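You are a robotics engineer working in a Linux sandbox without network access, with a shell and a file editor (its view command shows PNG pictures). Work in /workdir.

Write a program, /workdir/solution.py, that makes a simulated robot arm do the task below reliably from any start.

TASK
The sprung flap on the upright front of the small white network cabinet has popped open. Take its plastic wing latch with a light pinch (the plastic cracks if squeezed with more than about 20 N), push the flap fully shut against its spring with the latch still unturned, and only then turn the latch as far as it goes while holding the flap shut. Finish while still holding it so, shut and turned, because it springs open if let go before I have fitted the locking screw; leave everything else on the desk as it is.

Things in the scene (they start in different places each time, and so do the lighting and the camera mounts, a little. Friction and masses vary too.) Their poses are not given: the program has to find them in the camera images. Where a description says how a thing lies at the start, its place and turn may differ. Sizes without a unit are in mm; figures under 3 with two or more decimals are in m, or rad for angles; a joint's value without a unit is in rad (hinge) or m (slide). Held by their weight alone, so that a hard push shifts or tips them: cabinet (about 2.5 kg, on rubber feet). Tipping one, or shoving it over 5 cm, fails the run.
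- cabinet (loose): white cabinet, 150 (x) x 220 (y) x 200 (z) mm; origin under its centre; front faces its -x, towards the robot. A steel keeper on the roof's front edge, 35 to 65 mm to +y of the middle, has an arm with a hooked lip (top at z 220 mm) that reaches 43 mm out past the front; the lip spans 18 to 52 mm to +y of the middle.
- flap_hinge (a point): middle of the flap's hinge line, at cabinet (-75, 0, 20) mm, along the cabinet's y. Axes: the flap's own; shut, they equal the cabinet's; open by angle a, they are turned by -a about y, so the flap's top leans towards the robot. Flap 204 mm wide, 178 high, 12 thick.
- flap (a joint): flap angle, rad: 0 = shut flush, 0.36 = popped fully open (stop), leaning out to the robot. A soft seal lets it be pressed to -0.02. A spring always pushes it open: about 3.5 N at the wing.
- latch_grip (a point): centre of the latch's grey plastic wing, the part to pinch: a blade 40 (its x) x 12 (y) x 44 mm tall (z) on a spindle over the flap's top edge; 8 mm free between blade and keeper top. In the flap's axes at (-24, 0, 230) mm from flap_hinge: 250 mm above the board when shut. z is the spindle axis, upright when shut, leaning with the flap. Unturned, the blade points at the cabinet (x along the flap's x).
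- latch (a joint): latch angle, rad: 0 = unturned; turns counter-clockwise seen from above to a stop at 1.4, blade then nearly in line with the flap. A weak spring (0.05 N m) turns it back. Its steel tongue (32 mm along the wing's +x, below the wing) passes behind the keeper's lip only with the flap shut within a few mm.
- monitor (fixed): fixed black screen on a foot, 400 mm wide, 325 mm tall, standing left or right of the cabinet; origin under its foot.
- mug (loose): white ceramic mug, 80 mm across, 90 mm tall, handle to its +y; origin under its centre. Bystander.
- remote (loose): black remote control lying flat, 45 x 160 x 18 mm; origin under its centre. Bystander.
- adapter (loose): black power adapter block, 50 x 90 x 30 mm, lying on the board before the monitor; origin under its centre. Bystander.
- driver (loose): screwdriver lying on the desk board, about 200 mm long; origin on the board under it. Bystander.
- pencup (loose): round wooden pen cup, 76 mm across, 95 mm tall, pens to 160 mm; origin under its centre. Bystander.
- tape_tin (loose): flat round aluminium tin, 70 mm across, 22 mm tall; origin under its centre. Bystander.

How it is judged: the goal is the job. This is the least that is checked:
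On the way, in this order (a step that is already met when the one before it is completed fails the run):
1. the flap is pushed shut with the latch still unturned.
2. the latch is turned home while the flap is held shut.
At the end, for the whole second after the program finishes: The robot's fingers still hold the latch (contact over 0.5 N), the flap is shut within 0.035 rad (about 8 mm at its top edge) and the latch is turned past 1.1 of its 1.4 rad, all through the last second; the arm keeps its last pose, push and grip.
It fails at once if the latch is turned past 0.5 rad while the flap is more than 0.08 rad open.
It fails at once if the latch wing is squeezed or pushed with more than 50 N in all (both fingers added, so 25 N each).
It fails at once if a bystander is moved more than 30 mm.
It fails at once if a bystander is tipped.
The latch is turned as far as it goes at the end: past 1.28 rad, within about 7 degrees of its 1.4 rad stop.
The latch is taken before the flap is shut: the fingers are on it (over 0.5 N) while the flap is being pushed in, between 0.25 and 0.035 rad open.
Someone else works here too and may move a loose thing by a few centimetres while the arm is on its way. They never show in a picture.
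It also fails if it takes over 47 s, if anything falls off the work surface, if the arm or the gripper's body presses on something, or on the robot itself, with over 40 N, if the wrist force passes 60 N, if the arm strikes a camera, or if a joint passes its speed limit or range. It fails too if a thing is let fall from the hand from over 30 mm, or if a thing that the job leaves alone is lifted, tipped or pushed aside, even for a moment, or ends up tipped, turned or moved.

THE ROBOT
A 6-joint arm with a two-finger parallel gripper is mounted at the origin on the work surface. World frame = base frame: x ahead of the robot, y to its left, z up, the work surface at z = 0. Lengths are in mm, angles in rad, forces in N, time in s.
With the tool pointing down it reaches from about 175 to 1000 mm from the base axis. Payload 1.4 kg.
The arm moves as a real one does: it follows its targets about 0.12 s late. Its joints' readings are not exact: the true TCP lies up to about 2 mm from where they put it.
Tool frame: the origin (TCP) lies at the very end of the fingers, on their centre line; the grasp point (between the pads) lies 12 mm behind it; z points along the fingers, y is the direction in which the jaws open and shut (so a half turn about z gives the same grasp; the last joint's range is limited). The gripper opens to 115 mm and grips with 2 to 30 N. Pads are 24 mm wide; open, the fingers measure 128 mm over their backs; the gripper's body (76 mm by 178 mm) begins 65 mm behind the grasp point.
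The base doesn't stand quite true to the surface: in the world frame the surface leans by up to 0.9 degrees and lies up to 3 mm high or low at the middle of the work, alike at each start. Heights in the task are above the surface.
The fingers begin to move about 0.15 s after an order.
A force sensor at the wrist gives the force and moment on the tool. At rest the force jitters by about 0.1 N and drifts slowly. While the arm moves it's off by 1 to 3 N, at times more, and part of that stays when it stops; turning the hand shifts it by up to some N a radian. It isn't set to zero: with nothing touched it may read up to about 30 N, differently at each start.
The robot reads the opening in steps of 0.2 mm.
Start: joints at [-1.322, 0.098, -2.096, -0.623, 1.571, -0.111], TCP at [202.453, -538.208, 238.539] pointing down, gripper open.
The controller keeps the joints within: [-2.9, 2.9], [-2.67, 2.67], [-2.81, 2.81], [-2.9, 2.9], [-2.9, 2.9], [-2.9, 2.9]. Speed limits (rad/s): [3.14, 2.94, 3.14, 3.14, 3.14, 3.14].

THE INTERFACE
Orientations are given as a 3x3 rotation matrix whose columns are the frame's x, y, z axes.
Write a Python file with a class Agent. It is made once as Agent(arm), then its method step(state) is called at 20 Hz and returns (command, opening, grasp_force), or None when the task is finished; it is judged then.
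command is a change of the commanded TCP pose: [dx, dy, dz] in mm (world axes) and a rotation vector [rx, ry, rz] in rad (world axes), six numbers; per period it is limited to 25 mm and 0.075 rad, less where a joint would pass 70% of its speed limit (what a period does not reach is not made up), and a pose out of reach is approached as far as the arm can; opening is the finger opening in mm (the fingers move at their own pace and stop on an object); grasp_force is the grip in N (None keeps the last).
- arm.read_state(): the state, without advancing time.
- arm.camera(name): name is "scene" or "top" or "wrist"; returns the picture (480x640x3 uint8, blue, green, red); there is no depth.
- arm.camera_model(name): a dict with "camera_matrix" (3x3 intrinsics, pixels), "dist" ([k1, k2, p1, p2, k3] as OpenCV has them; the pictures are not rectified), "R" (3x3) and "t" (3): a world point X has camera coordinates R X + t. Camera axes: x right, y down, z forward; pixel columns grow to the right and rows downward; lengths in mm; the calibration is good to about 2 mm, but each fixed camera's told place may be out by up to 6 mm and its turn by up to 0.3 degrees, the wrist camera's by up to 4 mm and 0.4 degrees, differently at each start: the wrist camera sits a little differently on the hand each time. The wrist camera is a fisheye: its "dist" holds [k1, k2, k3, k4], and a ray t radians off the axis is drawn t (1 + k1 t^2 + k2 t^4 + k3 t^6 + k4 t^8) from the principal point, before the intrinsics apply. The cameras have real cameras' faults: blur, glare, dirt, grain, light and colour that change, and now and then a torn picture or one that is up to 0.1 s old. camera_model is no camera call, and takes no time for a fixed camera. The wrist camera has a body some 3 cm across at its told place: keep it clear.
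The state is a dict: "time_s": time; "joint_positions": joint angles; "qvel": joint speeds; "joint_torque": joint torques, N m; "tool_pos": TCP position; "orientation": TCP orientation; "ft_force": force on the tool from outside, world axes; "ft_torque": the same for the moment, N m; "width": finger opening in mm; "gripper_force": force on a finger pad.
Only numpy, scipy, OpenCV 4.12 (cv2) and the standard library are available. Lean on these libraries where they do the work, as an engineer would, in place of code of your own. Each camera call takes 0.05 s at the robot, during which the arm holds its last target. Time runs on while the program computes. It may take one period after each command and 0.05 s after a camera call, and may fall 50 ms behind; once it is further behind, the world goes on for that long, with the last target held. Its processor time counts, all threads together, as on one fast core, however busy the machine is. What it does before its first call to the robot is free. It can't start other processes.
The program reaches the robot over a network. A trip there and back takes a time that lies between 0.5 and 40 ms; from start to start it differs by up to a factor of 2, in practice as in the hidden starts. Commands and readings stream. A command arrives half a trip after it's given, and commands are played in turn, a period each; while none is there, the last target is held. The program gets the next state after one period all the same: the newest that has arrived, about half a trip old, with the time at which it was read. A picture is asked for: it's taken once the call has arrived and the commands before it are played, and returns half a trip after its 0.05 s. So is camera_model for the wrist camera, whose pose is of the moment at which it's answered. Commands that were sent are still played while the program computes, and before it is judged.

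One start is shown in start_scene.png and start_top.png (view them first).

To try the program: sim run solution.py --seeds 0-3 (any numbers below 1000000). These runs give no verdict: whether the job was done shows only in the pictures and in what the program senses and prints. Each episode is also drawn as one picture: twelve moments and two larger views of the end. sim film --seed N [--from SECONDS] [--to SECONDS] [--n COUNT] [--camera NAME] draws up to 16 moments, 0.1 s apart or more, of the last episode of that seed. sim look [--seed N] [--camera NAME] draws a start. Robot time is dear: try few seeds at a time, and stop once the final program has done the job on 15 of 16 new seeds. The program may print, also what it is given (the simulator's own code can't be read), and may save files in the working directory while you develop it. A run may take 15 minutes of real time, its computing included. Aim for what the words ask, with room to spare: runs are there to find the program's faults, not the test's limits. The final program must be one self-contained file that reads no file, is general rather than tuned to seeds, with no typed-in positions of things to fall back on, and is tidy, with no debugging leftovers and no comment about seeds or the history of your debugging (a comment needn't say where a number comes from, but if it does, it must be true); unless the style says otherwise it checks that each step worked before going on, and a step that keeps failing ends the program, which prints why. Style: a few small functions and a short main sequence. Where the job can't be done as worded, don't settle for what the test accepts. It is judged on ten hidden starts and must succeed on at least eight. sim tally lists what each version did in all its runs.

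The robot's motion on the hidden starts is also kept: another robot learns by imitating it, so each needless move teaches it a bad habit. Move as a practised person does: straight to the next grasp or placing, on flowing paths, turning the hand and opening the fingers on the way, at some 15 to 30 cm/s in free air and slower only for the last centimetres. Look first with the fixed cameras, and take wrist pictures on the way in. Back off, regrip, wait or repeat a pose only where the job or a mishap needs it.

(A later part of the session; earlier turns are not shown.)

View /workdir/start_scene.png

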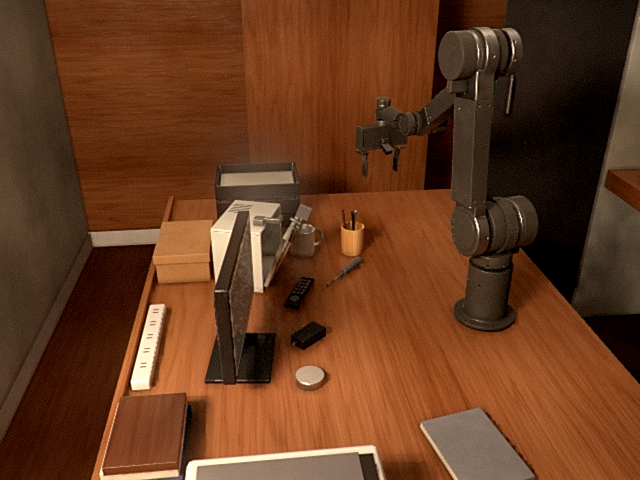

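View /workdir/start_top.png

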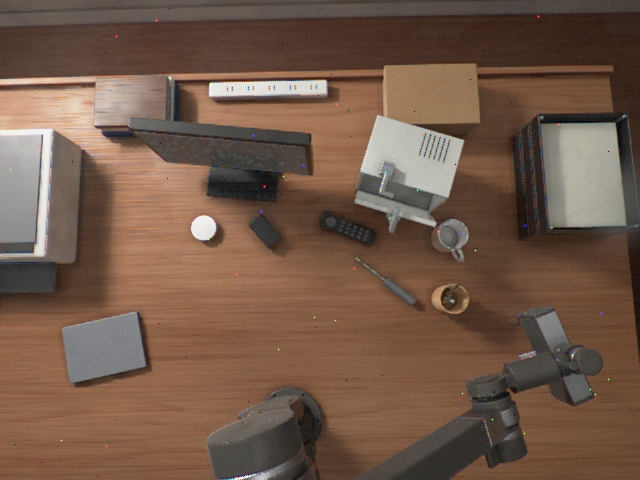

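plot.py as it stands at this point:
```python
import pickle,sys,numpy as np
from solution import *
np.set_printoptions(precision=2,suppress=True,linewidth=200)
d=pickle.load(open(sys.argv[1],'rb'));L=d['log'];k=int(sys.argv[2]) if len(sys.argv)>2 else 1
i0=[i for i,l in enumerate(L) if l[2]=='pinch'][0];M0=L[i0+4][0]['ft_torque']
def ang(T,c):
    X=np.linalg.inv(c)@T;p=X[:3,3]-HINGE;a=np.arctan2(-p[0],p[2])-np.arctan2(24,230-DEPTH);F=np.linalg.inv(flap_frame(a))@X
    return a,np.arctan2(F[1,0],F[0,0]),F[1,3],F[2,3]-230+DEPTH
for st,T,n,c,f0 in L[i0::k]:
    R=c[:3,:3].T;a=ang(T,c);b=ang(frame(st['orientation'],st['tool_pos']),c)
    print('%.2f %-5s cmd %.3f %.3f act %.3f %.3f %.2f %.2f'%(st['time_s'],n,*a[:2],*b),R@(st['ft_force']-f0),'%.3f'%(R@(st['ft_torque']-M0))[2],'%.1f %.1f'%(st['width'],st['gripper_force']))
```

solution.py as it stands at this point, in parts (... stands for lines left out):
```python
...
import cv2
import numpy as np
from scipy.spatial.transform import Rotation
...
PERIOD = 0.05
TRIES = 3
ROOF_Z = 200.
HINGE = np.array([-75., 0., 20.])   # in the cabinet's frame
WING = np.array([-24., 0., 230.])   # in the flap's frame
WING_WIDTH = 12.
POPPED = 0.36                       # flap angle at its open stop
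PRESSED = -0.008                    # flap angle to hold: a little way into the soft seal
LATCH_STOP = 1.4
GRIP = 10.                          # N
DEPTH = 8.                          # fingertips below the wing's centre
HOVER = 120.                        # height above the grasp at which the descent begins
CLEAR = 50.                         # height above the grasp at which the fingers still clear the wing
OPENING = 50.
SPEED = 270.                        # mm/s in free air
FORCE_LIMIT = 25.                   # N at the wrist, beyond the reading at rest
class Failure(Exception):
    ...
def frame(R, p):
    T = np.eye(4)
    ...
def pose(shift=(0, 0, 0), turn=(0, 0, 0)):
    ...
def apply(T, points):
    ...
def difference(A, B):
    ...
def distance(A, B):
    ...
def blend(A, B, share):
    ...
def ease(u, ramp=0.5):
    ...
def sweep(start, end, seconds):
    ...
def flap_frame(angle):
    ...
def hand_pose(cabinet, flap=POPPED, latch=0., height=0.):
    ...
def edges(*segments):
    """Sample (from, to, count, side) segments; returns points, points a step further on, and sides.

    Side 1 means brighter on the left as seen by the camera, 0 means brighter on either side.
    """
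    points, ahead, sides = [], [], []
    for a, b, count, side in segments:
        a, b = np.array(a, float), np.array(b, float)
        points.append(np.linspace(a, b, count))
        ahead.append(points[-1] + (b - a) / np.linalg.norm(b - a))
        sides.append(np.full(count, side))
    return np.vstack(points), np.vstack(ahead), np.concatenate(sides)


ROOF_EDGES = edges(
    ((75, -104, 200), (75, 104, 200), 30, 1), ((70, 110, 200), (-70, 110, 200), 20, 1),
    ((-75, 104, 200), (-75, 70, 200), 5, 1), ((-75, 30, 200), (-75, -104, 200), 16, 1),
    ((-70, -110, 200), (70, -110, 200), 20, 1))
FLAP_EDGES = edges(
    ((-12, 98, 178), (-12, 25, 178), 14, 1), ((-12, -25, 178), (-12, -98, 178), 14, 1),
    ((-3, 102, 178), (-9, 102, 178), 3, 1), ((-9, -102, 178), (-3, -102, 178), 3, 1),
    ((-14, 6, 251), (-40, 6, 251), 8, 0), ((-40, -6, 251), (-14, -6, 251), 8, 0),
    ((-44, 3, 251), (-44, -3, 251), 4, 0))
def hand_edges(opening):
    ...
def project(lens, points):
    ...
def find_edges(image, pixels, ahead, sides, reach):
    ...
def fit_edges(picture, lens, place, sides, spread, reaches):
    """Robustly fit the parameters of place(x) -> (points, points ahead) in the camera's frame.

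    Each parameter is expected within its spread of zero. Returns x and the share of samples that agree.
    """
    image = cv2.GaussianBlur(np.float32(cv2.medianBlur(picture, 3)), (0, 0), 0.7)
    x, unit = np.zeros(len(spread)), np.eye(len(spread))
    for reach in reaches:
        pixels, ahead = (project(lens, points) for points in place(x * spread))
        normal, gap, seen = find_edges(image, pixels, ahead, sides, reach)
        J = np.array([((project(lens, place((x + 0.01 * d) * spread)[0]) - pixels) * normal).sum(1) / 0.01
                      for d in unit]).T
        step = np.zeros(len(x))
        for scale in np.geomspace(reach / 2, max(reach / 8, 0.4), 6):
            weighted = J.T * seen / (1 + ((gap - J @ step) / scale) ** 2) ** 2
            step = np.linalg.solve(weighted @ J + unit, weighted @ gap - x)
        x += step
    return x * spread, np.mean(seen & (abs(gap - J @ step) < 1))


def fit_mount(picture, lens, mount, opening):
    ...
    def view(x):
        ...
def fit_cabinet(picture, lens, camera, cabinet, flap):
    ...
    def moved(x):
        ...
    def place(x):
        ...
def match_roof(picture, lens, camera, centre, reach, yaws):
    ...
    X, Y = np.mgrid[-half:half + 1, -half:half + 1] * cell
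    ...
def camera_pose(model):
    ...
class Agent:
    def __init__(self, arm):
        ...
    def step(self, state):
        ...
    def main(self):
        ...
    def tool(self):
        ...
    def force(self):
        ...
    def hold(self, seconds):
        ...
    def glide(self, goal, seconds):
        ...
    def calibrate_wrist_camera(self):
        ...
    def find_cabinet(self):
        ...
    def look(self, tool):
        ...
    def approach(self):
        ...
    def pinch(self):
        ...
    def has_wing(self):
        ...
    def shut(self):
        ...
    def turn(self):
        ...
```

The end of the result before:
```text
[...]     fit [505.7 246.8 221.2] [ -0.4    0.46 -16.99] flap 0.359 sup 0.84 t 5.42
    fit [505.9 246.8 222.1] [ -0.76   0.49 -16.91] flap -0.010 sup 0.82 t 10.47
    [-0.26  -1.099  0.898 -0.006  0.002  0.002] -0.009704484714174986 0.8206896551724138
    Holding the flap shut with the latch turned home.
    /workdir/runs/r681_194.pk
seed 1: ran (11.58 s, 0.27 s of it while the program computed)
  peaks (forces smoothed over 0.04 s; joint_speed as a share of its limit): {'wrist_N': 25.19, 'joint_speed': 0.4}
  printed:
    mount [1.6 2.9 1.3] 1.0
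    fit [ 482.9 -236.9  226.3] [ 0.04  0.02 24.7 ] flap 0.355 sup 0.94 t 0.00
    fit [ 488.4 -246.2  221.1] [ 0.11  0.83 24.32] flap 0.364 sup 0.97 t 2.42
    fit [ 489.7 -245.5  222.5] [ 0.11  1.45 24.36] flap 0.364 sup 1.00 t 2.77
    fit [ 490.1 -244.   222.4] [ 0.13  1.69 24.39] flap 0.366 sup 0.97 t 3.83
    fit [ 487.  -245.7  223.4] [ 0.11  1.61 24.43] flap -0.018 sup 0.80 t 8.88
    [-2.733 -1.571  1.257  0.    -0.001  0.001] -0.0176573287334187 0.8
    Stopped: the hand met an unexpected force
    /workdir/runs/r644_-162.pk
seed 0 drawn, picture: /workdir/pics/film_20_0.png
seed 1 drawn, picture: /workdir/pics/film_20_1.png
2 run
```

```bash
cd /workdir; python3 plot.py runs/r681_194.pk 2; python3 plot.py runs/r644_-162.pk 2
```

View /workdir/pics/film_20_1.png

```text
5.22 pinch cmd 0.360 0.000 act 0.356 -0.000 -0.63 1.14 [-1.09 -0.89 -0.53] 0.000 50.0 0.0
5.33 pinch cmd 0.360 0.000 act 0.355 -0.000 -0.52 1.21 [-1.13 -0.73 -0.56] -0.007 50.0 0.0
5.42 pinch cmd 0.355 0.001 act 0.349 0.001 -1.23 2.58 [0. 0. 0.] 0.000 50.0 0.0
5.58 pinch cmd 0.359 0.000 act 0.350 0.001 -1.23 2.55 [ 0.02  0.11 -0.12] 0.007 50.0 0.0
5.67 pinch cmd 0.360 -0.000 act 0.351 0.001 -1.05 1.97 [0.42 0.18 0.35] -0.016 46.6 0.0
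5.78 pinch cmd 0.360 -0.000 act 0.355 0.000 -0.95 0.77 [ 0.21 -0.05  0.21] -0.004 32.9 0.0
5.88 pinch cmd 0.360 -0.000 act 0.357 -0.000 -0.93 0.29 [0.14 0.09 0.03] 0.001 17.2 0.0
5.97 shut  cmd 0.358 -0.000 act 0.357 -0.000 -0.68 0.37 [ 1.74  3.08 -1.67] 0.146 12.0 10.0
6.08 shut  cmd 0.348 -0.000 act 0.357 -0.000 -0.69 0.36 [ 1.58  3.06 -1.56] 0.153 12.0 10.0
6.17 shut  cmd 0.325 -0.000 act 0.356 0.001 -0.50 0.20 [-5.71 -1.02  7.3 ] -0.137 12.0 10.0
6.28 shut  cmd 0.290 -0.000 act 0.344 0.002 -0.34 0.19 [-8.31 -2.82  8.14] -0.234 12.0 10.0
6.38 shut  cmd 0.250 -0.000 act 0.317 0.002 -0.32 0.22 [-6.55 -2.29  6.76] -0.234 12.0 10.0
6.47 shut  cmd 0.210 -0.000 act 0.280 0.002 -0.29 0.30 [-6.29 -1.53  5.05] -0.208 12.0 10.0
6.58 shut  cmd 0.170 -0.000 act 0.241 0.002 -0.43 0.42 [-3.14  1.32 -2.22] -0.041 12.0 10.0
6.67 shut  cmd 0.130 -0.000 act 0.201 0.001 -0.39 0.43 [-2.71  2.13 -1.1 ] -0.061 12.0 10.0
6.78 shut  cmd 0.090 -0.000 act 0.161 0.001 -0.32 0.42 [-3.46  1.64 -1.08] -0.116 12.0 10.0
6.88 shut  cmd 0.055 -0.000 act 0.121 0.001 -0.27 0.41 [-3.05  1.94  0.39] -0.147 12.0 10.0
6.97 shut  cmd 0.032 -0.000 act 0.082 0.001 -0.19 0.42 [-3.48  2.2  -0.33] -0.173 12.0 10.0
7.08 shut  cmd 0.022 -0.000 act 0.049 0.001 -0.10 0.40 [-3.9   1.82  0.41] -0.214 12.0 10.0
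7.17 shut  cmd 0.020 -0.000 act 0.029 0.000 -0.06 0.38 [-4.44  2.23  0.56] -0.228 12.0 10.0
7.28 shut  cmd 0.020 -0.000 act 0.022 0.000 -0.11 0.37 [-4.07  2.94  0.31] -0.218 12.0 10.0
7.38 shut  cmd 0.020 -0.000 act 0.022 0.001 -0.14 0.35 [-3.94  3.35  1.45] -0.223 12.0 10.0
7.47 shut  cmd 0.020 -0.000 act 0.023 0.001 -0.12 0.33 [-4.18  3.17  1.78] -0.218 12.0 10.0
7.58 shut  cmd 0.020 -0.000 act 0.023 0.001 -0.13 0.32 [-4.23  3.18  2.01] -0.221 12.0 10.0
7.67 shut  cmd 0.019 -0.000 act 0.023 0.001 -0.13 0.32 [-4.22  3.13  2.07] -0.222 12.0 10.0
7.78 shut  cmd 0.017 -0.000 act 0.023 0.001 -0.12 0.32 [-4.23  3.09  2.07] -0.218 12.0 10.0
7.88 shut  cmd 0.015 -0.000 act 0.023 0.001 -0.16 0.39 [-3.6   4.14 -0.84] -0.230 12.0 10.0
7.97 shut  cmd 0.013 -0.000 act 0.022 0.001 -0.20 0.40 [-3.65  3.98 -1.16] -0.221 12.0 10.0
8.07 shut  cmd 0.011 -0.000 act 0.020 0.001 -0.18 0.40 [-3.45  4.47 -0.89] -0.235 12.0 10.0
8.18 shut  cmd 0.009 -0.000 act 0.017 0.001 -0.20 0.37 [-3.68  4.27 -0.72] -0.229 12.0 10.0
8.28 shut  cmd 0.007 -0.000 act 0.016 0.001 -0.18 0.39 [-3.51  4.15 -0.82] -0.232 12.0 10.0
8.38 shut  cmd 0.005 -0.000 act 0.014 0.001 -0.18 0.38 [-3.6   3.81 -0.97] -0.233 12.0 10.0
8.47 shut  cmd 0.003 -0.000 act 0.012 0.001 -0.18 0.37 [-3.76  3.87 -0.45] -0.236 12.0 10.0
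8.57 shut  cmd 0.001 -0.000 act 0.010 0.001 -0.17 0.38 [-3.64  3.92 -0.88] -0.247 12.0 10.0
8.68 shut  cmd -0.001 -0.000 act 0.008 0.001 -0.16 0.39 [-3.69  3.85 -0.94] -0.242 12.0 10.0
8.78 shut  cmd -0.003 -0.000 act 0.006 0.001 -0.16 0.38 [-3.09  4.15 -0.81] -0.234 12.0 10.0
8.88 shut  cmd -0.005 -0.000 act 0.004 0.001 -0.18 0.37 [-3.73  3.93 -1.04] -0.239 12.0 10.0
8.97 shut  cmd -0.007 -0.000 act 0.002 0.001 -0.16 0.38 [-3.58  3.6  -0.52] -0.249 12.0 10.0
9.07 shut  cmd -0.009 -0.000 act -0.000 0.001 -0.15 0.35 [-3.8   3.75 -0.53] -0.250 12.0 10.0
9.18 shut  cmd -0.011 -0.000 act -0.002 0.001 -0.17 0.37 [-3.82  3.9  -0.51] -0.248 12.0 10.0
9.28 shut  cmd -0.013 -0.000 act -0.004 0.001 -0.15 0.38 [-3.8   4.15 -0.26] -0.245 12.0 10.0
9.38 shut  cmd -0.014 -0.000 act -0.006 0.001 -0.15 0.36 [-3.59  4.19 -0.49] -0.264 12.0 10.0
9.47 shut  cmd -0.014 -0.000 act -0.008 0.001 -0.14 0.37 [-3.54  4.03 -0.67] -0.261 12.0 10.0
9.57 shut  cmd -0.014 -0.000 act -0.009 0.001 -0.13 0.36 [-3.69  3.93 -0.6 ] -0.264 12.0 10.0
9.68 shut  cmd -0.014 -0.000 act -0.009 0.001 -0.13 0.37 [-3.87  3.69 -0.45] -0.250 12.0 10.0
9.78 shut  cmd -0.014 -0.000 act -0.009 0.001 -0.13 0.35 [-3.87  3.76 -0.27] -0.255 12.0 10.0
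9.88 shut  cmd -0.011 -0.000 act -0.009 0.001 -0.13 0.35 [-3.79  3.96 -0.49] -0.272 12.0 10.0
9.97 shut  cmd -0.008 -0.000 act -0.009 0.001 -0.13 0.35 [-4.12  3.93 -0.16] -0.263 12.0 10.0
10.07 shut  cmd -0.008 -0.000 act -0.010 0.001 -0.14 0.33 [-4.7   4.41  2.25] -0.248 12.0 10.0
10.18 shut  cmd -0.008 -0.000 act -0.008 0.001 -0.17 0.32 [-4.34  5.06  1.98] -0.245 12.0 10.0
10.28 shut  cmd -0.008 -0.000 act -0.007 0.001 -0.18 0.32 [-4.21  4.89  1.63] -0.261 12.0 10.0
10.38 shut  cmd -0.008 -0.000 act -0.007 0.001 -0.19 0.32 [-4.15  5.05  1.6 ] -0.256 12.0 10.0
10.47 turn  cmd -0.008 0.000 act -0.007 0.001 -0.19 0.32 [-4.19  4.82  1.55] -0.267 12.0 10.0
10.62 turn  cmd -0.008 0.011 act -0.007 0.001 -0.18 0.33 [-4.37  5.    1.54] -0.250 12.0 10.0
10.72 turn  cmd -0.008 0.048 act -0.007 0.005 -0.19 0.33 [-4.25  4.73  1.53] -0.262 12.0 10.0
10.82 turn  cmd -0.008 0.119 act -0.007 0.026 -0.20 0.31 [-4.33  4.15  1.46] -0.272 12.0 10.0
10.93 turn  cmd -0.008 0.223 act -0.007 0.077 -0.22 0.32 [-4.07  3.91  1.18] -0.278 12.0 10.0
11.03 turn  cmd -0.008 0.348 act -0.008 0.160 -0.25 0.30 [-4.18  3.23  2.47] -0.313 12.0 10.0
11.12 turn  cmd -0.008 0.477 act -0.008 0.270 -0.30 0.32 [-4.96  2.45  2.41] -0.323 12.0 10.0
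11.22 turn  cmd -0.008 0.606 act -0.008 0.394 -0.34 0.30 [-4.64  2.49  2.64] -0.345 12.0 10.0
11.32 turn  cmd -0.008 0.734 act -0.008 0.522 -0.37 0.32 [-5.45  0.53  2.71] -0.367 12.0 10.0
11.43 turn  cmd -0.008 0.863 act -0.008 0.651 -0.42 0.29 [-3.98 -0.59  1.29] -0.394 12.0 10.0
11.53 turn  cmd -0.008 0.992 act -0.008 0.780 -0.47 0.27 [-4.56 -0.49  1.85] -0.423 12.0 10.0
11.62 turn  cmd -0.008 1.117 act -0.008 0.909 -0.48 0.27 [-4.49 -1.39  3.21] -0.439 12.0 10.0
11.72 turn  cmd -0.008 1.221 act -0.008 1.036 -0.51 0.25 [-3.76 -2.02  3.49] -0.447 12.0 10.0
11.82 turn  cmd -0.008 1.292 act -0.008 1.152 -0.52 0.26 [-4.69 -2.43  2.87] -0.462 12.0 10.0
11.93 turn  cmd -0.008 1.329 act -0.008 1.243 -0.55 0.24 [-3.28 -2.13  2.69] -0.469 12.0 10.0
12.03 turn  cmd -0.008 1.340 act -0.008 1.301 -0.56 0.24 [-3.74 -2.24  1.97] -0.480 12.0 10.0
12.12 turn  cmd -0.008 1.340 act -0.008 1.330 -0.58 0.25 [-3.45 -1.74  2.35] -0.481 12.0 10.0
12.22 turn  cmd -0.008 1.340 act -0.008 1.338 -0.60 0.25 [-4.04 -1.2   2.27] -0.489 12.0 10.0
12.32 turn  cmd -0.008 1.340 act -0.008 1.340 -0.64 0.24 [-3.83 -0.71  0.93] -0.484 12.0 10.0
12.43 turn  cmd -0.008 1.340 act -0.008 1.340 -0.63 0.28 [-3.65 -0.25  0.23] -0.472 12.0 10.0
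12.53 turn  cmd -0.008 1.340 act -0.008 1.340 -0.67 0.28 [-3.67 -0.12 -0.13] -0.487 12.0 10.0
12.62 turn  cmd -0.008 1.350 act -0.008 1.340 -0.69 0.28 [-3.51  0.16 -0.49] -0.476 12.0 10.0
12.72 turn  cmd -0.008 1.360 act -0.008 1.345 -0.69 0.27 [-3.55  0.49 -0.84] -0.497 12.0 10.0
12.82 turn  cmd -0.008 1.370 act -0.008 1.354 -0.71 0.29 [-3.31  0.69 -1.4 ] -0.474 12.0 10.0
12.93 turn  cmd -0.008 1.380 act -0.008 1.364 -0.71 0.31 [-3.22  0.47 -1.78] -0.491 12.0 10.0
13.03 turn  cmd -0.008 1.390 act -0.008 1.374 -0.75 0.32 [-2.97  0.37 -2.04] -0.482 12.0 10.0
13.12 turn  cmd -0.008 1.400 act -0.008 1.384 -0.76 0.31 [-3.24  0.85 -1.96] -0.500 12.0 10.0
13.22 turn  cmd -0.008 1.410 act -0.008 1.394 -0.77 0.33 [-3.28  0.65 -2.44] -0.502 12.0 10.0
13.32 turn  cmd -0.008 1.420 act -0.008 1.404 -0.78 0.32 [-3.16  0.66 -2.81] -0.516 12.0 10.0
13.43 turn  cmd -0.008 1.430 act -0.008 1.413 -0.78 0.36 [-3.39  1.29 -3.18] -0.652 12.0 10.0
13.53 turn  cmd -0.008 1.440 act -0.009 1.423 -0.77 0.39 [-3.38  1.36 -3.82] -0.731 12.0 10.1
13.62 turn  cmd -0.008 1.445 act -0.009 1.433 -0.76 0.40 [-3.17  1.27 -4.77] -0.743 12.2 10.2
13.72 turn  cmd -0.008 1.445 act -0.009 1.442 -0.81 0.43 [-3.24  0.92 -4.72] -0.749 12.4 10.3
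13.82 turn  cmd -0.008 1.445 act -0.009 1.444 -0.83 0.43 [-2.86  0.94 -5.21] -0.727 12.4 10.3
13.93 turn  cmd -0.008 1.445 act -0.009 1.445 -0.85 0.43 [-2.7   0.44 -5.  ] -0.748 12.4 10.3
14.03 turn  cmd -0.008 1.445 act -0.010 1.445 -0.89 0.44 [-2.89  0.33 -5.21] -0.745 12.4 10.3
14.12       cmd -0.008 1.445 act -0.010 1.445 -0.88 0.50 [-3.    0.18 -5.22] -0.749 12.4 10.3
3.62 pinch cmd 0.360 0.000 act 0.359 0.000 -0.84 1.37 [0.84 1.42 0.05] -0.009 50.0 0.0
3.73 pinch cmd 0.360 0.000 act 0.358 0.000 -0.94 1.43 [0.85 1.56 0.15] -0.019 50.0 0.0
3.83 pinch cmd 0.363 -0.000 act 0.361 -0.000 -2.21 1.95 [0. 0. 0.] 0.000 50.0 0.0
3.98 pinch cmd 0.360 -0.000 act 0.361 -0.000 -2.18 1.92 [-0.17  0.1   0.06] -0.003 50.0 0.0
4.08 pinch cmd 0.360 -0.000 act 0.360 0.000 -1.79 1.65 [-0.12  0.16 -0.05] -0.008 46.6 0.0
4.17 pinch cmd 0.360 -0.000 act 0.358 0.000 -0.98 1.11 [-0.02 -0.09  0.23] -0.016 32.9 0.0
4.28 pinch cmd 0.360 -0.000 act 0.358 0.000 -0.73 0.92 [-0.13 -0.1   0.05] -0.021 17.2 0.0
4.38 shut  cmd 0.358 0.000 act 0.358 0.000 -0.79 0.94 [ 0.68 -1.92 -0.29] -0.152 12.0 10.0
4.47 shut  cmd 0.348 0.000 act 0.358 0.000 -0.80 0.92 [ 0.19 -1.84  0.87] -0.131 12.0 10.0
4.58 shut  cmd 0.325 -0.000 act 0.357 -0.001 -0.87 0.87 [-3.52 -0.55  4.29] -0.027 12.0 10.0
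4.67 shut  cmd 0.290 0.000 act 0.346 -0.002 -0.94 0.89 [-6.76  0.31  4.89] 0.044 12.0 10.0
4.78 shut  cmd 0.250 0.000 act 0.319 -0.003 -0.94 1.00 [-6.63  1.34  5.86] 0.085 12.0 10.0
4.88 shut  cmd 0.210 -0.000 act 0.281 -0.002 -1.00 1.23 [-6.33  2.53  6.32] 0.119 12.0 10.0
4.97 shut  cmd 0.170 0.000 act 0.239 -0.001 -0.98 1.40 [-7.74  3.28  7.62] 0.127 12.0 10.0
5.08 shut  cmd 0.130 0.000 act 0.198 -0.001 -0.96 1.55 [-7.57  4.58  7.75] 0.141 12.0 10.0
5.17 shut  cmd 0.090 0.000 act 0.157 -0.000 -0.94 1.70 [-7.17  3.86  8.33] 0.112 12.0 10.0
5.28 shut  cmd 0.055 0.000 act 0.116 -0.000 -0.93 1.86 [-6.16  3.98  8.23] 0.081 12.0 10.0
5.38 shut  cmd 0.032 0.000 act 0.076 0.000 -0.87 1.98 [-6.17  4.8   7.37] 0.055 12.0 10.0
5.47 shut  cmd 0.022 0.000 act 0.043 0.001 -0.88 2.06 [-5.41  5.52  8.79] 0.027 12.0 10.0
5.58 shut  cmd 0.020 0.000 act 0.022 0.002 -0.87 2.09 [-4.73  5.73  9.75] 0.015 12.0 10.0
5.67 shut  cmd 0.020 0.000 act 0.015 0.002 -0.83 2.09 [-5.05  5.7   9.95] 0.002 12.0 10.0
5.78 shut  cmd 0.020 0.000 act 0.016 0.001 -0.83 2.11 [-5.3   5.47 10.37] -0.001 12.0 10.0
5.88 shut  cmd 0.020 0.000 act 0.016 0.001 -0.83 2.09 [-5.36  5.19 10.58] -0.000 12.0 10.0
5.97 shut  cmd 0.020 0.000 act 0.016 0.001 -0.82 2.08 [-5.25  5.4  10.72] -0.006 12.0 10.0
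6.08 shut  cmd 0.019 0.000 act 0.016 0.001 -0.83 2.07 [-5.28  5.33 10.8 ] 0.003 12.0 10.0
6.17 shut  cmd 0.017 -0.000 act 0.016 0.001 -0.83 2.07 [-5.31  5.42 10.83] -0.010 12.0 10.0
6.28 shut  cmd 0.015 0.000 act 0.016 0.000 -0.76 2.12 [-4.59  4.11  8.5 ] -0.013 12.0 10.0
6.38 shut  cmd 0.013 0.000 act 0.014 0.000 -0.80 2.13 [-4.73  4.69  8.53] -0.011 12.0 10.0
6.47 shut  cmd 0.011 -0.000 act 0.012 0.000 -0.80 2.12 [-4.21  4.37  8.6 ] -0.008 12.0 10.0
6.58 shut  cmd 0.009 0.000 act 0.010 0.000 -0.79 2.12 [-4.57  4.77  8.93] -0.025 12.0 10.0
6.67 shut  cmd 0.007 0.000 act 0.008 0.000 -0.80 2.15 [-4.44  4.31  8.66] -0.029 12.0 10.0
6.78 shut  cmd 0.005 -0.000 act 0.006 0.000 -0.78 2.15 [-4.4   4.51  8.76] -0.022 12.0 10.0
6.88 shut  cmd 0.003 0.000 act 0.004 0.000 -0.79 2.16 [-4.15  4.6   8.79] -0.010 12.0 10.0
6.97 shut  cmd 0.001 0.000 act 0.002 0.000 -0.79 2.17 [-4.5   4.69  8.91] -0.011 12.0 10.0
7.08 shut  cmd -0.001 0.000 act -0.000 0.000 -0.79 2.16 [-4.28  4.47  9.16] -0.029 12.0 10.0
7.17 shut  cmd -0.003 -0.000 act -0.002 0.000 -0.77 2.19 [-4.38  4.64  8.73] -0.025 12.0 10.0
7.28 shut  cmd -0.005 0.000 act -0.004 0.000 -0.77 2.18 [-4.44  4.11  8.65] -0.028 12.0 10.0
7.38 shut  cmd -0.007 0.000 act -0.006 0.000 -0.78 2.19 [-4.59  4.58  8.95] -0.026 12.0 10.0
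7.47 shut  cmd -0.009 -0.000 act -0.008 0.000 -0.77 2.19 [-4.45  4.55  9.24] -0.023 12.0 10.0
7.58 shut  cmd -0.011 0.000 act -0.010 0.000 -0.78 2.22 [-4.5   4.52  8.98] -0.027 12.0 10.0
7.67 shut  cmd -0.013 0.000 act -0.012 0.000 -0.77 2.21 [-4.36  4.28  8.94] -0.029 12.0 10.0
7.78 shut  cmd -0.014 -0.000 act -0.014 0.000 -0.77 2.20 [-4.21  4.46  9.25] -0.027 12.0 10.0
7.88 shut  cmd -0.014 -0.000 act -0.016 0.001 -0.78 2.24 [-4.14  4.62  8.88] -0.039 12.0 10.0
7.97 shut  cmd -0.014 -0.000 act -0.017 0.001 -0.79 2.24 [-4.24  4.59  9.23] -0.036 12.0 10.0
8.07 shut  cmd -0.014 -0.000 act -0.017 0.001 -0.78 2.24 [-4.32  4.62  9.41] -0.044 12.0 10.0
8.18 shut  cmd -0.014 0.000 act -0.017 0.001 -0.77 2.22 [-4.33  4.83  9.52] -0.038 12.0 10.0
8.28 shut  cmd -0.011 0.000 act -0.017 0.001 -0.78 2.21 [-4.5   4.71  9.27] -0.028 12.0 10.0
8.38 shut  cmd -0.008 0.000 act -0.017 0.001 -0.76 2.24 [-4.62  4.3   9.76] -0.036 12.0 10.0
8.47 shut  cmd -0.008 0.000 act -0.017 0.001 -0.77 2.14 [-4.97  5.3  11.8 ] -0.037 12.0 10.0
8.57 shut  cmd -0.008 0.000 act -0.015 0.001 -0.75 2.16 [-5.15  4.59 11.48] -0.025 12.0 10.0
8.68 shut  cmd -0.008 0.000 act -0.015 0.001 -0.77 2.19 [-5.02  4.63 11.35] -0.023 12.0 10.0
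8.78 shut  cmd -0.008 0.000 act -0.015 0.001 -0.77 2.18 [-5.14  4.62 11.05] -0.032 12.0 10.0
8.88 turn  cmd -0.008 0.000 act -0.015 0.001 -0.76 2.17 [-5.06  4.58 11.33] -0.021 12.0 10.0
9.03 turn  cmd -0.008 0.011 act -0.015 0.002 -0.75 2.19 [-4.97  4.54 11.21] -0.039 12.0 10.0
9.12 turn  cmd -0.008 0.048 act -0.015 0.006 -0.76 2.16 [-5.24  4.89 11.42] -0.034 12.0 10.0
9.22 turn  cmd -0.008 0.119 act -0.015 0.028 -0.72 2.16 [-4.47  4.91 11.64] -0.037 12.0 10.0
9.32 turn  cmd -0.008 0.223 act -0.015 0.078 -0.67 2.18 [-5.46  6.02 12.07] -0.033 12.0 10.0
9.43 turn  cmd -0.008 0.348 act -0.016 0.161 -0.58 2.15 [-5.41  7.57 12.41] -0.050 12.0 10.0
9.53 turn  cmd -0.008 0.477 act -0.016 0.272 -0.47 2.12 [-6.07  9.02 12.82] -0.030 12.0 10.0
9.62 turn  cmd -0.008 0.606 act -0.016 0.396 -0.33 2.13 [-6.35  9.67 15.25] -0.040 12.0 10.0
9.72 turn  cmd -0.008 0.734 act -0.016 0.524 -0.18 2.14 [-5.94 10.38 14.81] -0.012 12.0 10.0
9.82 turn  cmd -0.008 0.863 act -0.016 0.652 -0.04 2.11 [-5.7  12.11 16.59] 0.005 12.0 10.0
9.93 turn  cmd -0.008 0.992 act -0.016 0.781 0.05 2.12 [-7.62 13.6  16.85] 0.020 12.0 10.1
10.03 turn  cmd -0.008 1.117 act -0.016 0.910 0.15 2.11 [-7.76 13.5  16.68] 0.051 12.0 10.1
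10.12 turn  cmd -0.008 1.172 act -0.015 1.037 0.21 2.11 [-8.87 14.73 19.62] 0.079 12.0 10.1
```

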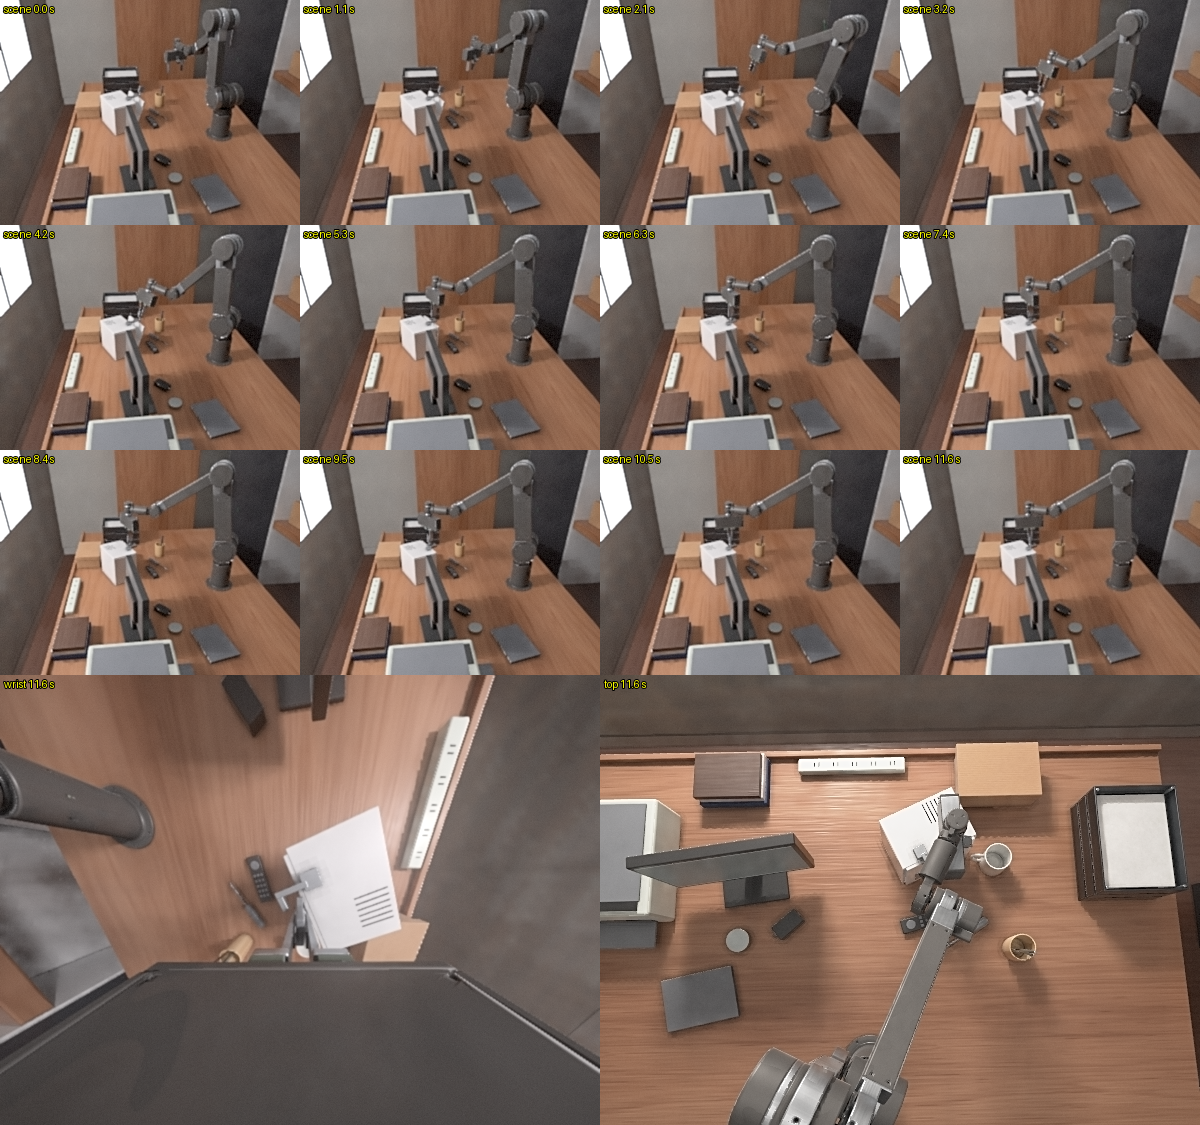

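```bash
cd /workdir; cat > t2.py <<'E'
import solution as S
from solution import *
import pickle,glob
np.set_printoptions(precision=2,suppress=True,linewidth=200)
views=[]
for f in sorted(glob.glob('data/h*')):
    d=pickle.load(open(f,'rb'));c=d['p'];c0=pose((c[0],c[1],0),(0,0,c[2]))
    im,m,a,b,_=d['pics'][0];T=lambda s:frame(s['orientation'],s['tool_pos'])
    mount,_=fit_mount(im,m,np.linalg.inv(T(b))@camera_pose(m),b['width'])
    for k in (4,7): views.append((d['pics'][k][0],m,T(d['pics'][k][3])@mount,c0,.36))
for f in sorted(glob.glob('runs/*')):
    d=pickle.load(open(f,'rb'))
    for a,r in d['ev'][3:]:
        c=a[3];views.append((*a[:3],pose(c[:3,3],(0,0,np.arctan2(c[1,0],c[0,0]))),a[4]))
fe=S.fit_edges;fd=S.find_edges
def fd2(*a):
    global last;last=fd(*a);return last
S.find_edges=fd2
cnt=np.cumsum([30,20,5,16,20,14,14,3,3,8,8])
for sp in [(10,10,4,.008,.008,.05,.01),(10,10,4,.004,.004,.05,.001)]:
  print(sp)
  for v in views:
    S.fit_edges=lambda p,l,pl,s,_,r:fe(p,l,pl,s,sp if v[4]>.2 else sp[:6]+(.01,),r)
    c,a,q=fit_cabinet(*v);R=c[:3,:3]
    print(apply(c@flap_frame(a),WING),np.degrees(R[:2,2]),'%.3f %.2f'%(a,q),np.array([np.median(g) for g in np.split(last[1],cnt)]))
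E
python3 t2.py; python3 -c "
import pickle,cv2,numpy as np
o=[]
for f in ('runs/r681_194.pk','runs/r644_-162.pk'):
    d=pickle.load(open(f,'rb'));o.append(np.hstack([cv2.resize(e[0][0][40:400,140:500],None,fx=2.5,fy=2.5,interpolation=2) for e in d['ev'][3:5]]))
cv2.imwrite('m.png',np.vstack(o))"
```

View /workdir/m.png

```text
(10, 10, 4, 0.008, 0.008, 0.05, 0.01)
[454.27 176.09 222.18] [0.36 0.27] 0.357 0.97 [ 0.08  0.06  0.39 -0.09  0.07 -0.01 -0.03 -0.22 -0.14 -0.11 -0.02  0.13]
[454.32 176.89 222.35] [0.51 0.24] 0.358 0.98 [ 0.09  0.01  0.04  0.09 -0.02 -0.04  0.01 -0.11  0.03 -0.05  0.   -0.21]
[ 487.86 -246.12  219.72] [0.64 0.36] 0.364 0.95 [ 0.44  0.    0.32  0.34 -0.04 -0.04 -0.02 -0.42  0.   -0.1  -0.21  1.22]
[ 488.8  -245.86  221.5 ] [0.97 0.41] 0.364 0.96 [ 0.41 -0.01  0.35  0.48  0.01 -0.02 -0.11 -0.2  -0.29  1.63 -0.07  0.79]
[506.3  245.52 222.71] [0.14 0.37] 0.358 0.86 [ 0.    0.1  -1.17  0.   -0.   -0.19  0.46  0.08  0.49 -0.11  0.07  1.12]
[506.31 245.95 222.55] [0.28 0.27] 0.359 0.79 [ 0.    0.06 -1.73 -0.05  0.01 -0.06  0.   -0.16 -0.21  0.09  0.29  0.15]
[547.23 186.08 222.43] [0.29 0.41] 0.357 0.96 [ 0.05  0.05 -0.81  0.08 -0.02 -0.06  0.3   0.15 -0.06 -0.32  0.01 -0.33]
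[547.02 187.25 222.16] [0.39 0.45] 0.359 0.90 [ 0.03  0.03 -1.35  0.04 -0.04 -0.04  0.3  -0.11 -0.    0.06  0.41 -0.17]
[ 488.53 -244.56  219.23] [ 0.23 -0.  ] 0.350 0.92 [-0.01  0.12  0.   -0.02  0.38  0.03  0.05 -0.94 -0.83  0.1   0.27 -1.96]
[ 561.4  -211.83  241.65] [0.17 0.07] -0.015 0.71 [ 0.01 -0.46  1.28  1.18 -0.3   0.05 -0.04 -1.35 -0.86  0.1   0.    0.03]
[505.83 246.7  221.12] [0.5  0.19] 0.359 0.83 [ 0.05  0.04  0.   -0.12 -0.01  0.05 -0.17 -0.19 -0.1   0.04  0.87 -0.5 ]
[584.   223.28 244.44] [0.45 0.6 ] -0.010 0.85 [ 0.04 -0.02  0.    0.   -0.05 -0.02 -0.06 -0.21 -0.14  0.12  0.56  0.35]
(10, 10, 4, 0.004, 0.004, 0.05, 0.001)
[454.13 176.08 220.65] [0.12 0.09] 0.360 0.97 [ 0.28  0.01  0.13 -0.13 -0.08 -0.02  0.05 -0.37 -0.53 -0.22  0.02  0.36]
[454.09 176.91 220.92] [0.2  0.13] 0.360 0.99 [ 0.3  -0.   -0.    0.14 -0.17 -0.04  0.1  -0.37 -0.48 -0.16 -0.01 -0.08]
[ 487.7  -246.2   217.73] [0.12 0.04] 0.360 0.81 [ 0.35 -0.01  1.    1.02 -0.15  0.04  0.09 -0.68  0.   -0.11 -0.24  1.48]
[ 484.22 -236.53  217.43] [0.05 0.01] 0.360 0.43 [0.07 0.   1.67 0.2  0.   0.02 0.12 0.   0.   0.   0.   0.  ]
[506.05 245.57 222.34] [0.03 0.13] 0.360 0.83 [ 0.    0.09 -1.48  0.01 -0.05 -0.13  0.7   0.2   0.29 -0.22  0.16  1.41]
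[506.13 245.99 221.98] [0.1  0.11] 0.360 0.78 [ 0.    0.07 -1.96  0.   -0.06 -0.08  0.   -0.11  0.    0.02  0.34  0.29]
[546.95 186.15 221.83] [0.09 0.14] 0.360 0.92 [ 0.27  0.02 -1.28 -0.06 -0.09 -0.05  0.5   0.23 -0.37 -0.44  0.13 -0.01]
[546.82 187.2  221.87] [0.18 0.2 ] 0.360 0.89 [ 0.23  0.07 -1.63  0.12 -0.09 -0.1   0.45  0.05 -0.29 -0.19  0.62 -0.01]
[ 487.97 -244.78  216.14] [ 0.04 -0.04] 0.360 0.77 [ 0.09 -0.54 -0.72 -1.1  -0.37  0.09  0.07 -2.09 -2.12 -0.03 -0.07  0.  ]
[ 560.35 -212.2   240.  ] [-0.03 -0.  ] -0.009 0.70 [ 0.04 -0.96  0.49  0.41 -0.72  0.08 -0.   -1.69 -1.54  0.12  0.   -0.18]
[505.43 246.92 220.04] [0.13 0.05] 0.360 0.82 [ 0.11  0.02  0.    0.26 -0.06  0.1  -0.38 -0.22 -0.77  0.02  0.74 -0.32]
[583.58 222.67 244.18] [0.15 0.21] -0.010 0.79 [ 0.12  0.03  0.    0.   -0.1   0.   -0.09 -0.2  -0.46 -0.72  0.56  0.35]
```

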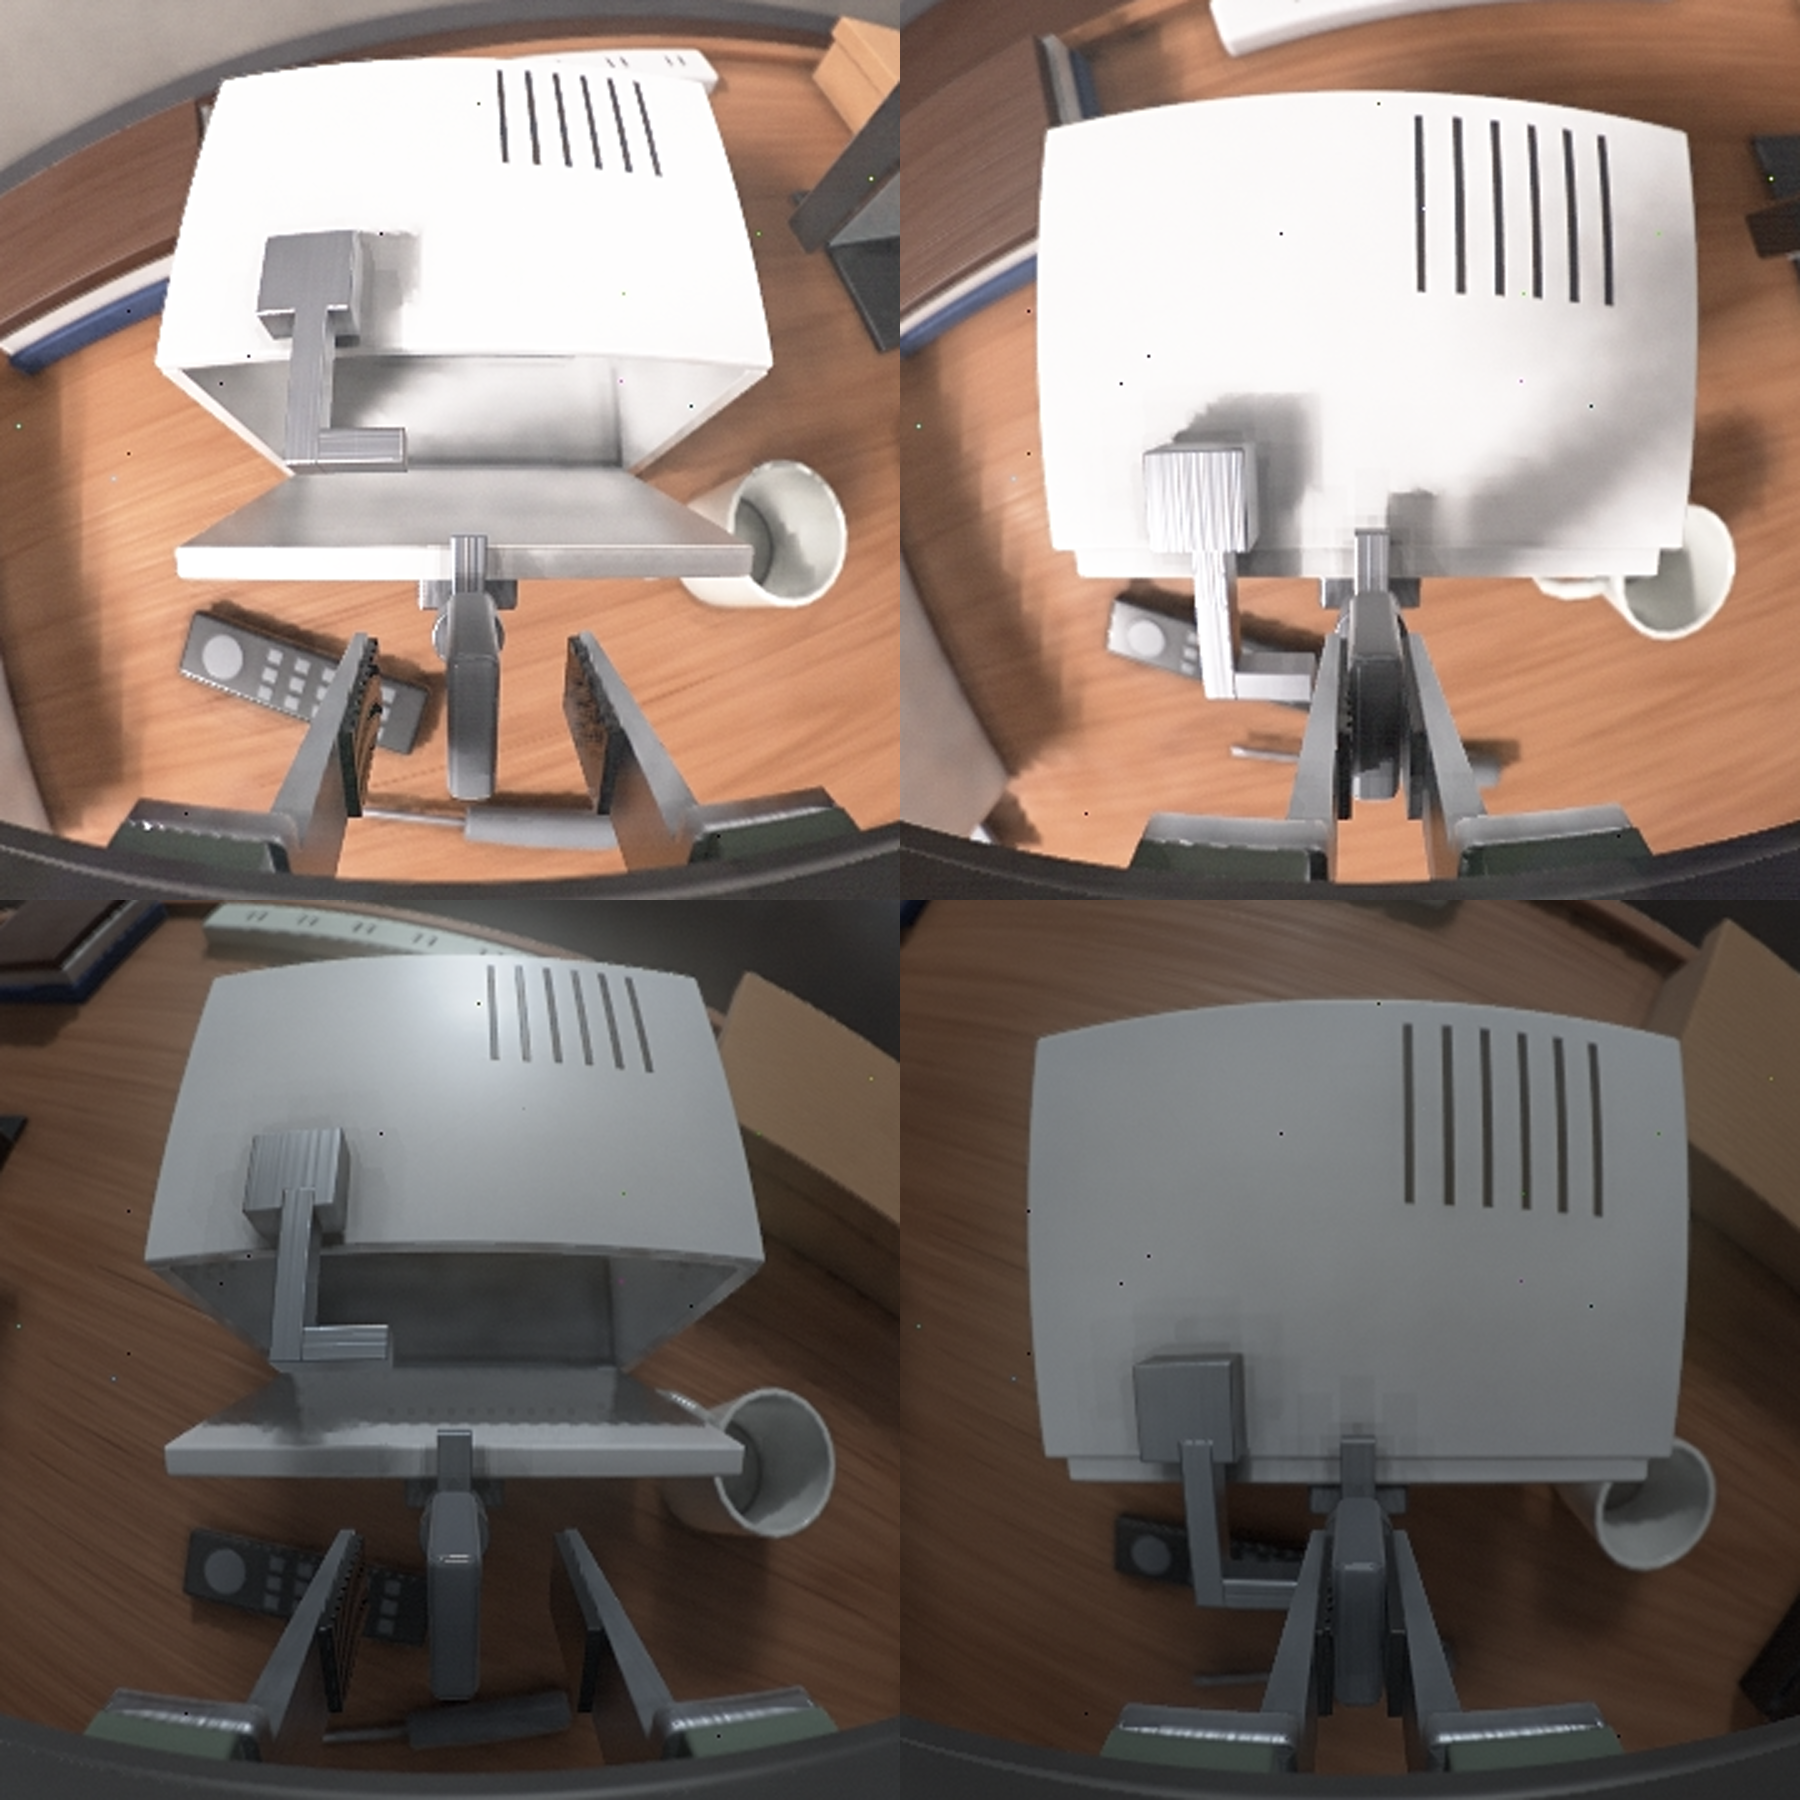

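```bash
cd /workdir; python3 - <<'E'
s=open('solution.py').read()
s=s.replace('''    ((-75, 104, 200), (-75, 70, 200), 5, 1), ((-75, 30, 200), (-75, -104, 200), 16, 1),
    ((-70, -110, 200), (70, -110, 200), 20, 1))''','''    ((-70, -110, 200), (70, -110, 200), 20, 1))''')
s=s.replace("weighted = J.T * seen / (1 + ((gap - J @ step) / scale) ** 2) ** 2","weighted = J.T * seen / (1 + ((gap - J @ step) / scale) ** 2) ** 2 / PIXEL_ERROR ** 2")
s=s.replace("TRIES = 3\n","TRIES = 3\nPIXEL_ERROR = 0.5\n")
open('solution.py','w').write(s)
s=open('t2.py').read()
s=s.replace("[30,20,5,16,20,14,14,3,3,8,8]","[30,20,20,14,14,3,3,8,8]").replace("(10,10,4,.004,.004,.05,.001)","(10,10,6,.008,.008,.05,.003)")
open('t2.py','w').write(s)
E
python3 t2.py
```

```text
(10, 10, 4, 0.008, 0.008, 0.05, 0.01)
[454.32 175.87 222.5 ] [0.49 0.46] 0.357 0.98 [ 0.01  0.05  0.06  0.01 -0.04 -0.18 -0.07 -0.03 -0.05  0.08]
[454.38 176.79 222.54] [0.51 0.38] 0.357 0.98 [-0.    0.02  0.02 -0.05  0.   -0.07  0.07 -0.02 -0.01 -0.25]
[ 488.02 -246.23  220.39] [0.53 0.31] 0.356 0.95 [ 0.01  0.06  0.02 -0.06  0.04 -0.31  0.   -0.12 -0.19  1.06]
[ 483.45 -237.55  224.4 ] [-0.26  1.33] 0.344 0.48 [ 0.09  0.   -0.31 -0.03  1.46  0.   -1.68  0.    0.33  0.  ]
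[506.3  245.09 222.86] [0.33 0.68] 0.358 0.90 [ 0.    0.06 -0.01 -0.19  0.36  0.02  0.61 -0.03  0.07  0.94]
[506.3  245.79 222.71] [0.44 0.46] 0.359 0.81 [ 0.    0.04  0.   -0.06  0.   -0.11 -0.13  0.14  0.26  0.13]
[547.31 186.13 222.43] [0.43 0.58] 0.356 0.96 [-0.01  0.02 -0.01 -0.06  0.23  0.07  0.03 -0.2  -0.07 -0.39]
[547.07 187.32 222.24] [0.53 0.55] 0.360 0.93 [ 0.01  0.   -0.04 -0.02  0.27 -0.13  0.08  0.14  0.34 -0.24]
[ 488.93 -244.45  221.44] [1.24 0.4 ] 0.360 0.96 [-0.04  0.05  0.1   0.02  0.   -0.2  -0.14  0.13  0.49 -1.57]
[ 563.29 -211.07  244.15] [1.15 0.42] -0.019 0.90 [-0.   -0.05 -0.02  0.04 -0.09 -0.35 -0.03  0.17  0.    0.08]
[505.88 246.72 221.36] [0.59 0.16] 0.360 0.88 [ 0.01  0.03  0.01  0.06 -0.18 -0.07 -0.04  0.2   0.74 -0.38]
[584.28 223.32 244.75] [0.61 0.65] -0.010 0.91 [-0.01  0.    0.   -0.06  0.   -0.09 -0.01  0.44  0.32  0.34]
(10, 10, 6, 0.008, 0.008, 0.05, 0.003)
[454.31 175.87 222.55] [0.6  0.46] 0.359 0.98 [ 0.04  0.03  0.04  0.01 -0.03 -0.19 -0.07 -0.03 -0.05  0.08]
[454.36 176.79 222.6 ] [0.61 0.38] 0.358 0.98 [ 0.02  0.   -0.01 -0.04  0.02 -0.05  0.12 -0.02  0.   -0.23]
[ 488.   -246.24  220.37] [0.67 0.38] 0.358 0.94 [ 0.04  0.03 -0.03 -0.04  0.05 -0.29  0.   -0.12 -0.19  1.06]
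[ 482.99 -238.21  217.29] [-0.81  1.4 ] 0.361 0.59 [-0.03  0.72  0.   -0.37  0.    0.   -2.16  0.    0.22  0.  ]
[506.25 245.1  222.81] [0.4  0.65] 0.359 0.90 [ 0.    0.03 -0.03 -0.17  0.39  0.04  0.6  -0.04  0.02  0.99]
[506.3  245.79 222.73] [0.46 0.45] 0.360 0.81 [ 0.    0.02 -0.01 -0.06  0.   -0.13 -0.17  0.14  0.26  0.14]
[547.3  186.14 222.46] [0.55 0.51] 0.359 0.96 [ 0.01  0.   -0.04 -0.04  0.27  0.08  0.03 -0.2  -0.07 -0.37]
[547.07 187.32 222.22] [0.54 0.55] 0.360 0.93 [ 0.02  0.   -0.04 -0.03  0.26 -0.15  0.08  0.14  0.34 -0.28]
[ 488.93 -244.45  221.45] [1.25 0.41] 0.360 0.96 [-0.04  0.04  0.11  0.02  0.   -0.21 -0.12  0.13  0.49 -1.56]
[ 563.29 -211.07  244.16] [1.15 0.42] -0.019 0.90 [-0.   -0.05 -0.01  0.04 -0.09 -0.37 -0.03  0.17  0.    0.08]
[505.87 246.73 221.33] [0.6  0.16] 0.360 0.88 [ 0.03  0.02  0.01  0.06 -0.18 -0.08 -0.03  0.21  0.72 -0.39]
[584.28 223.32 244.75] [0.61 0.65] -0.010 0.91 [-0.01  0.    0.   -0.06  0.01 -0.09 -0.    0.45  0.34  0.37]
```

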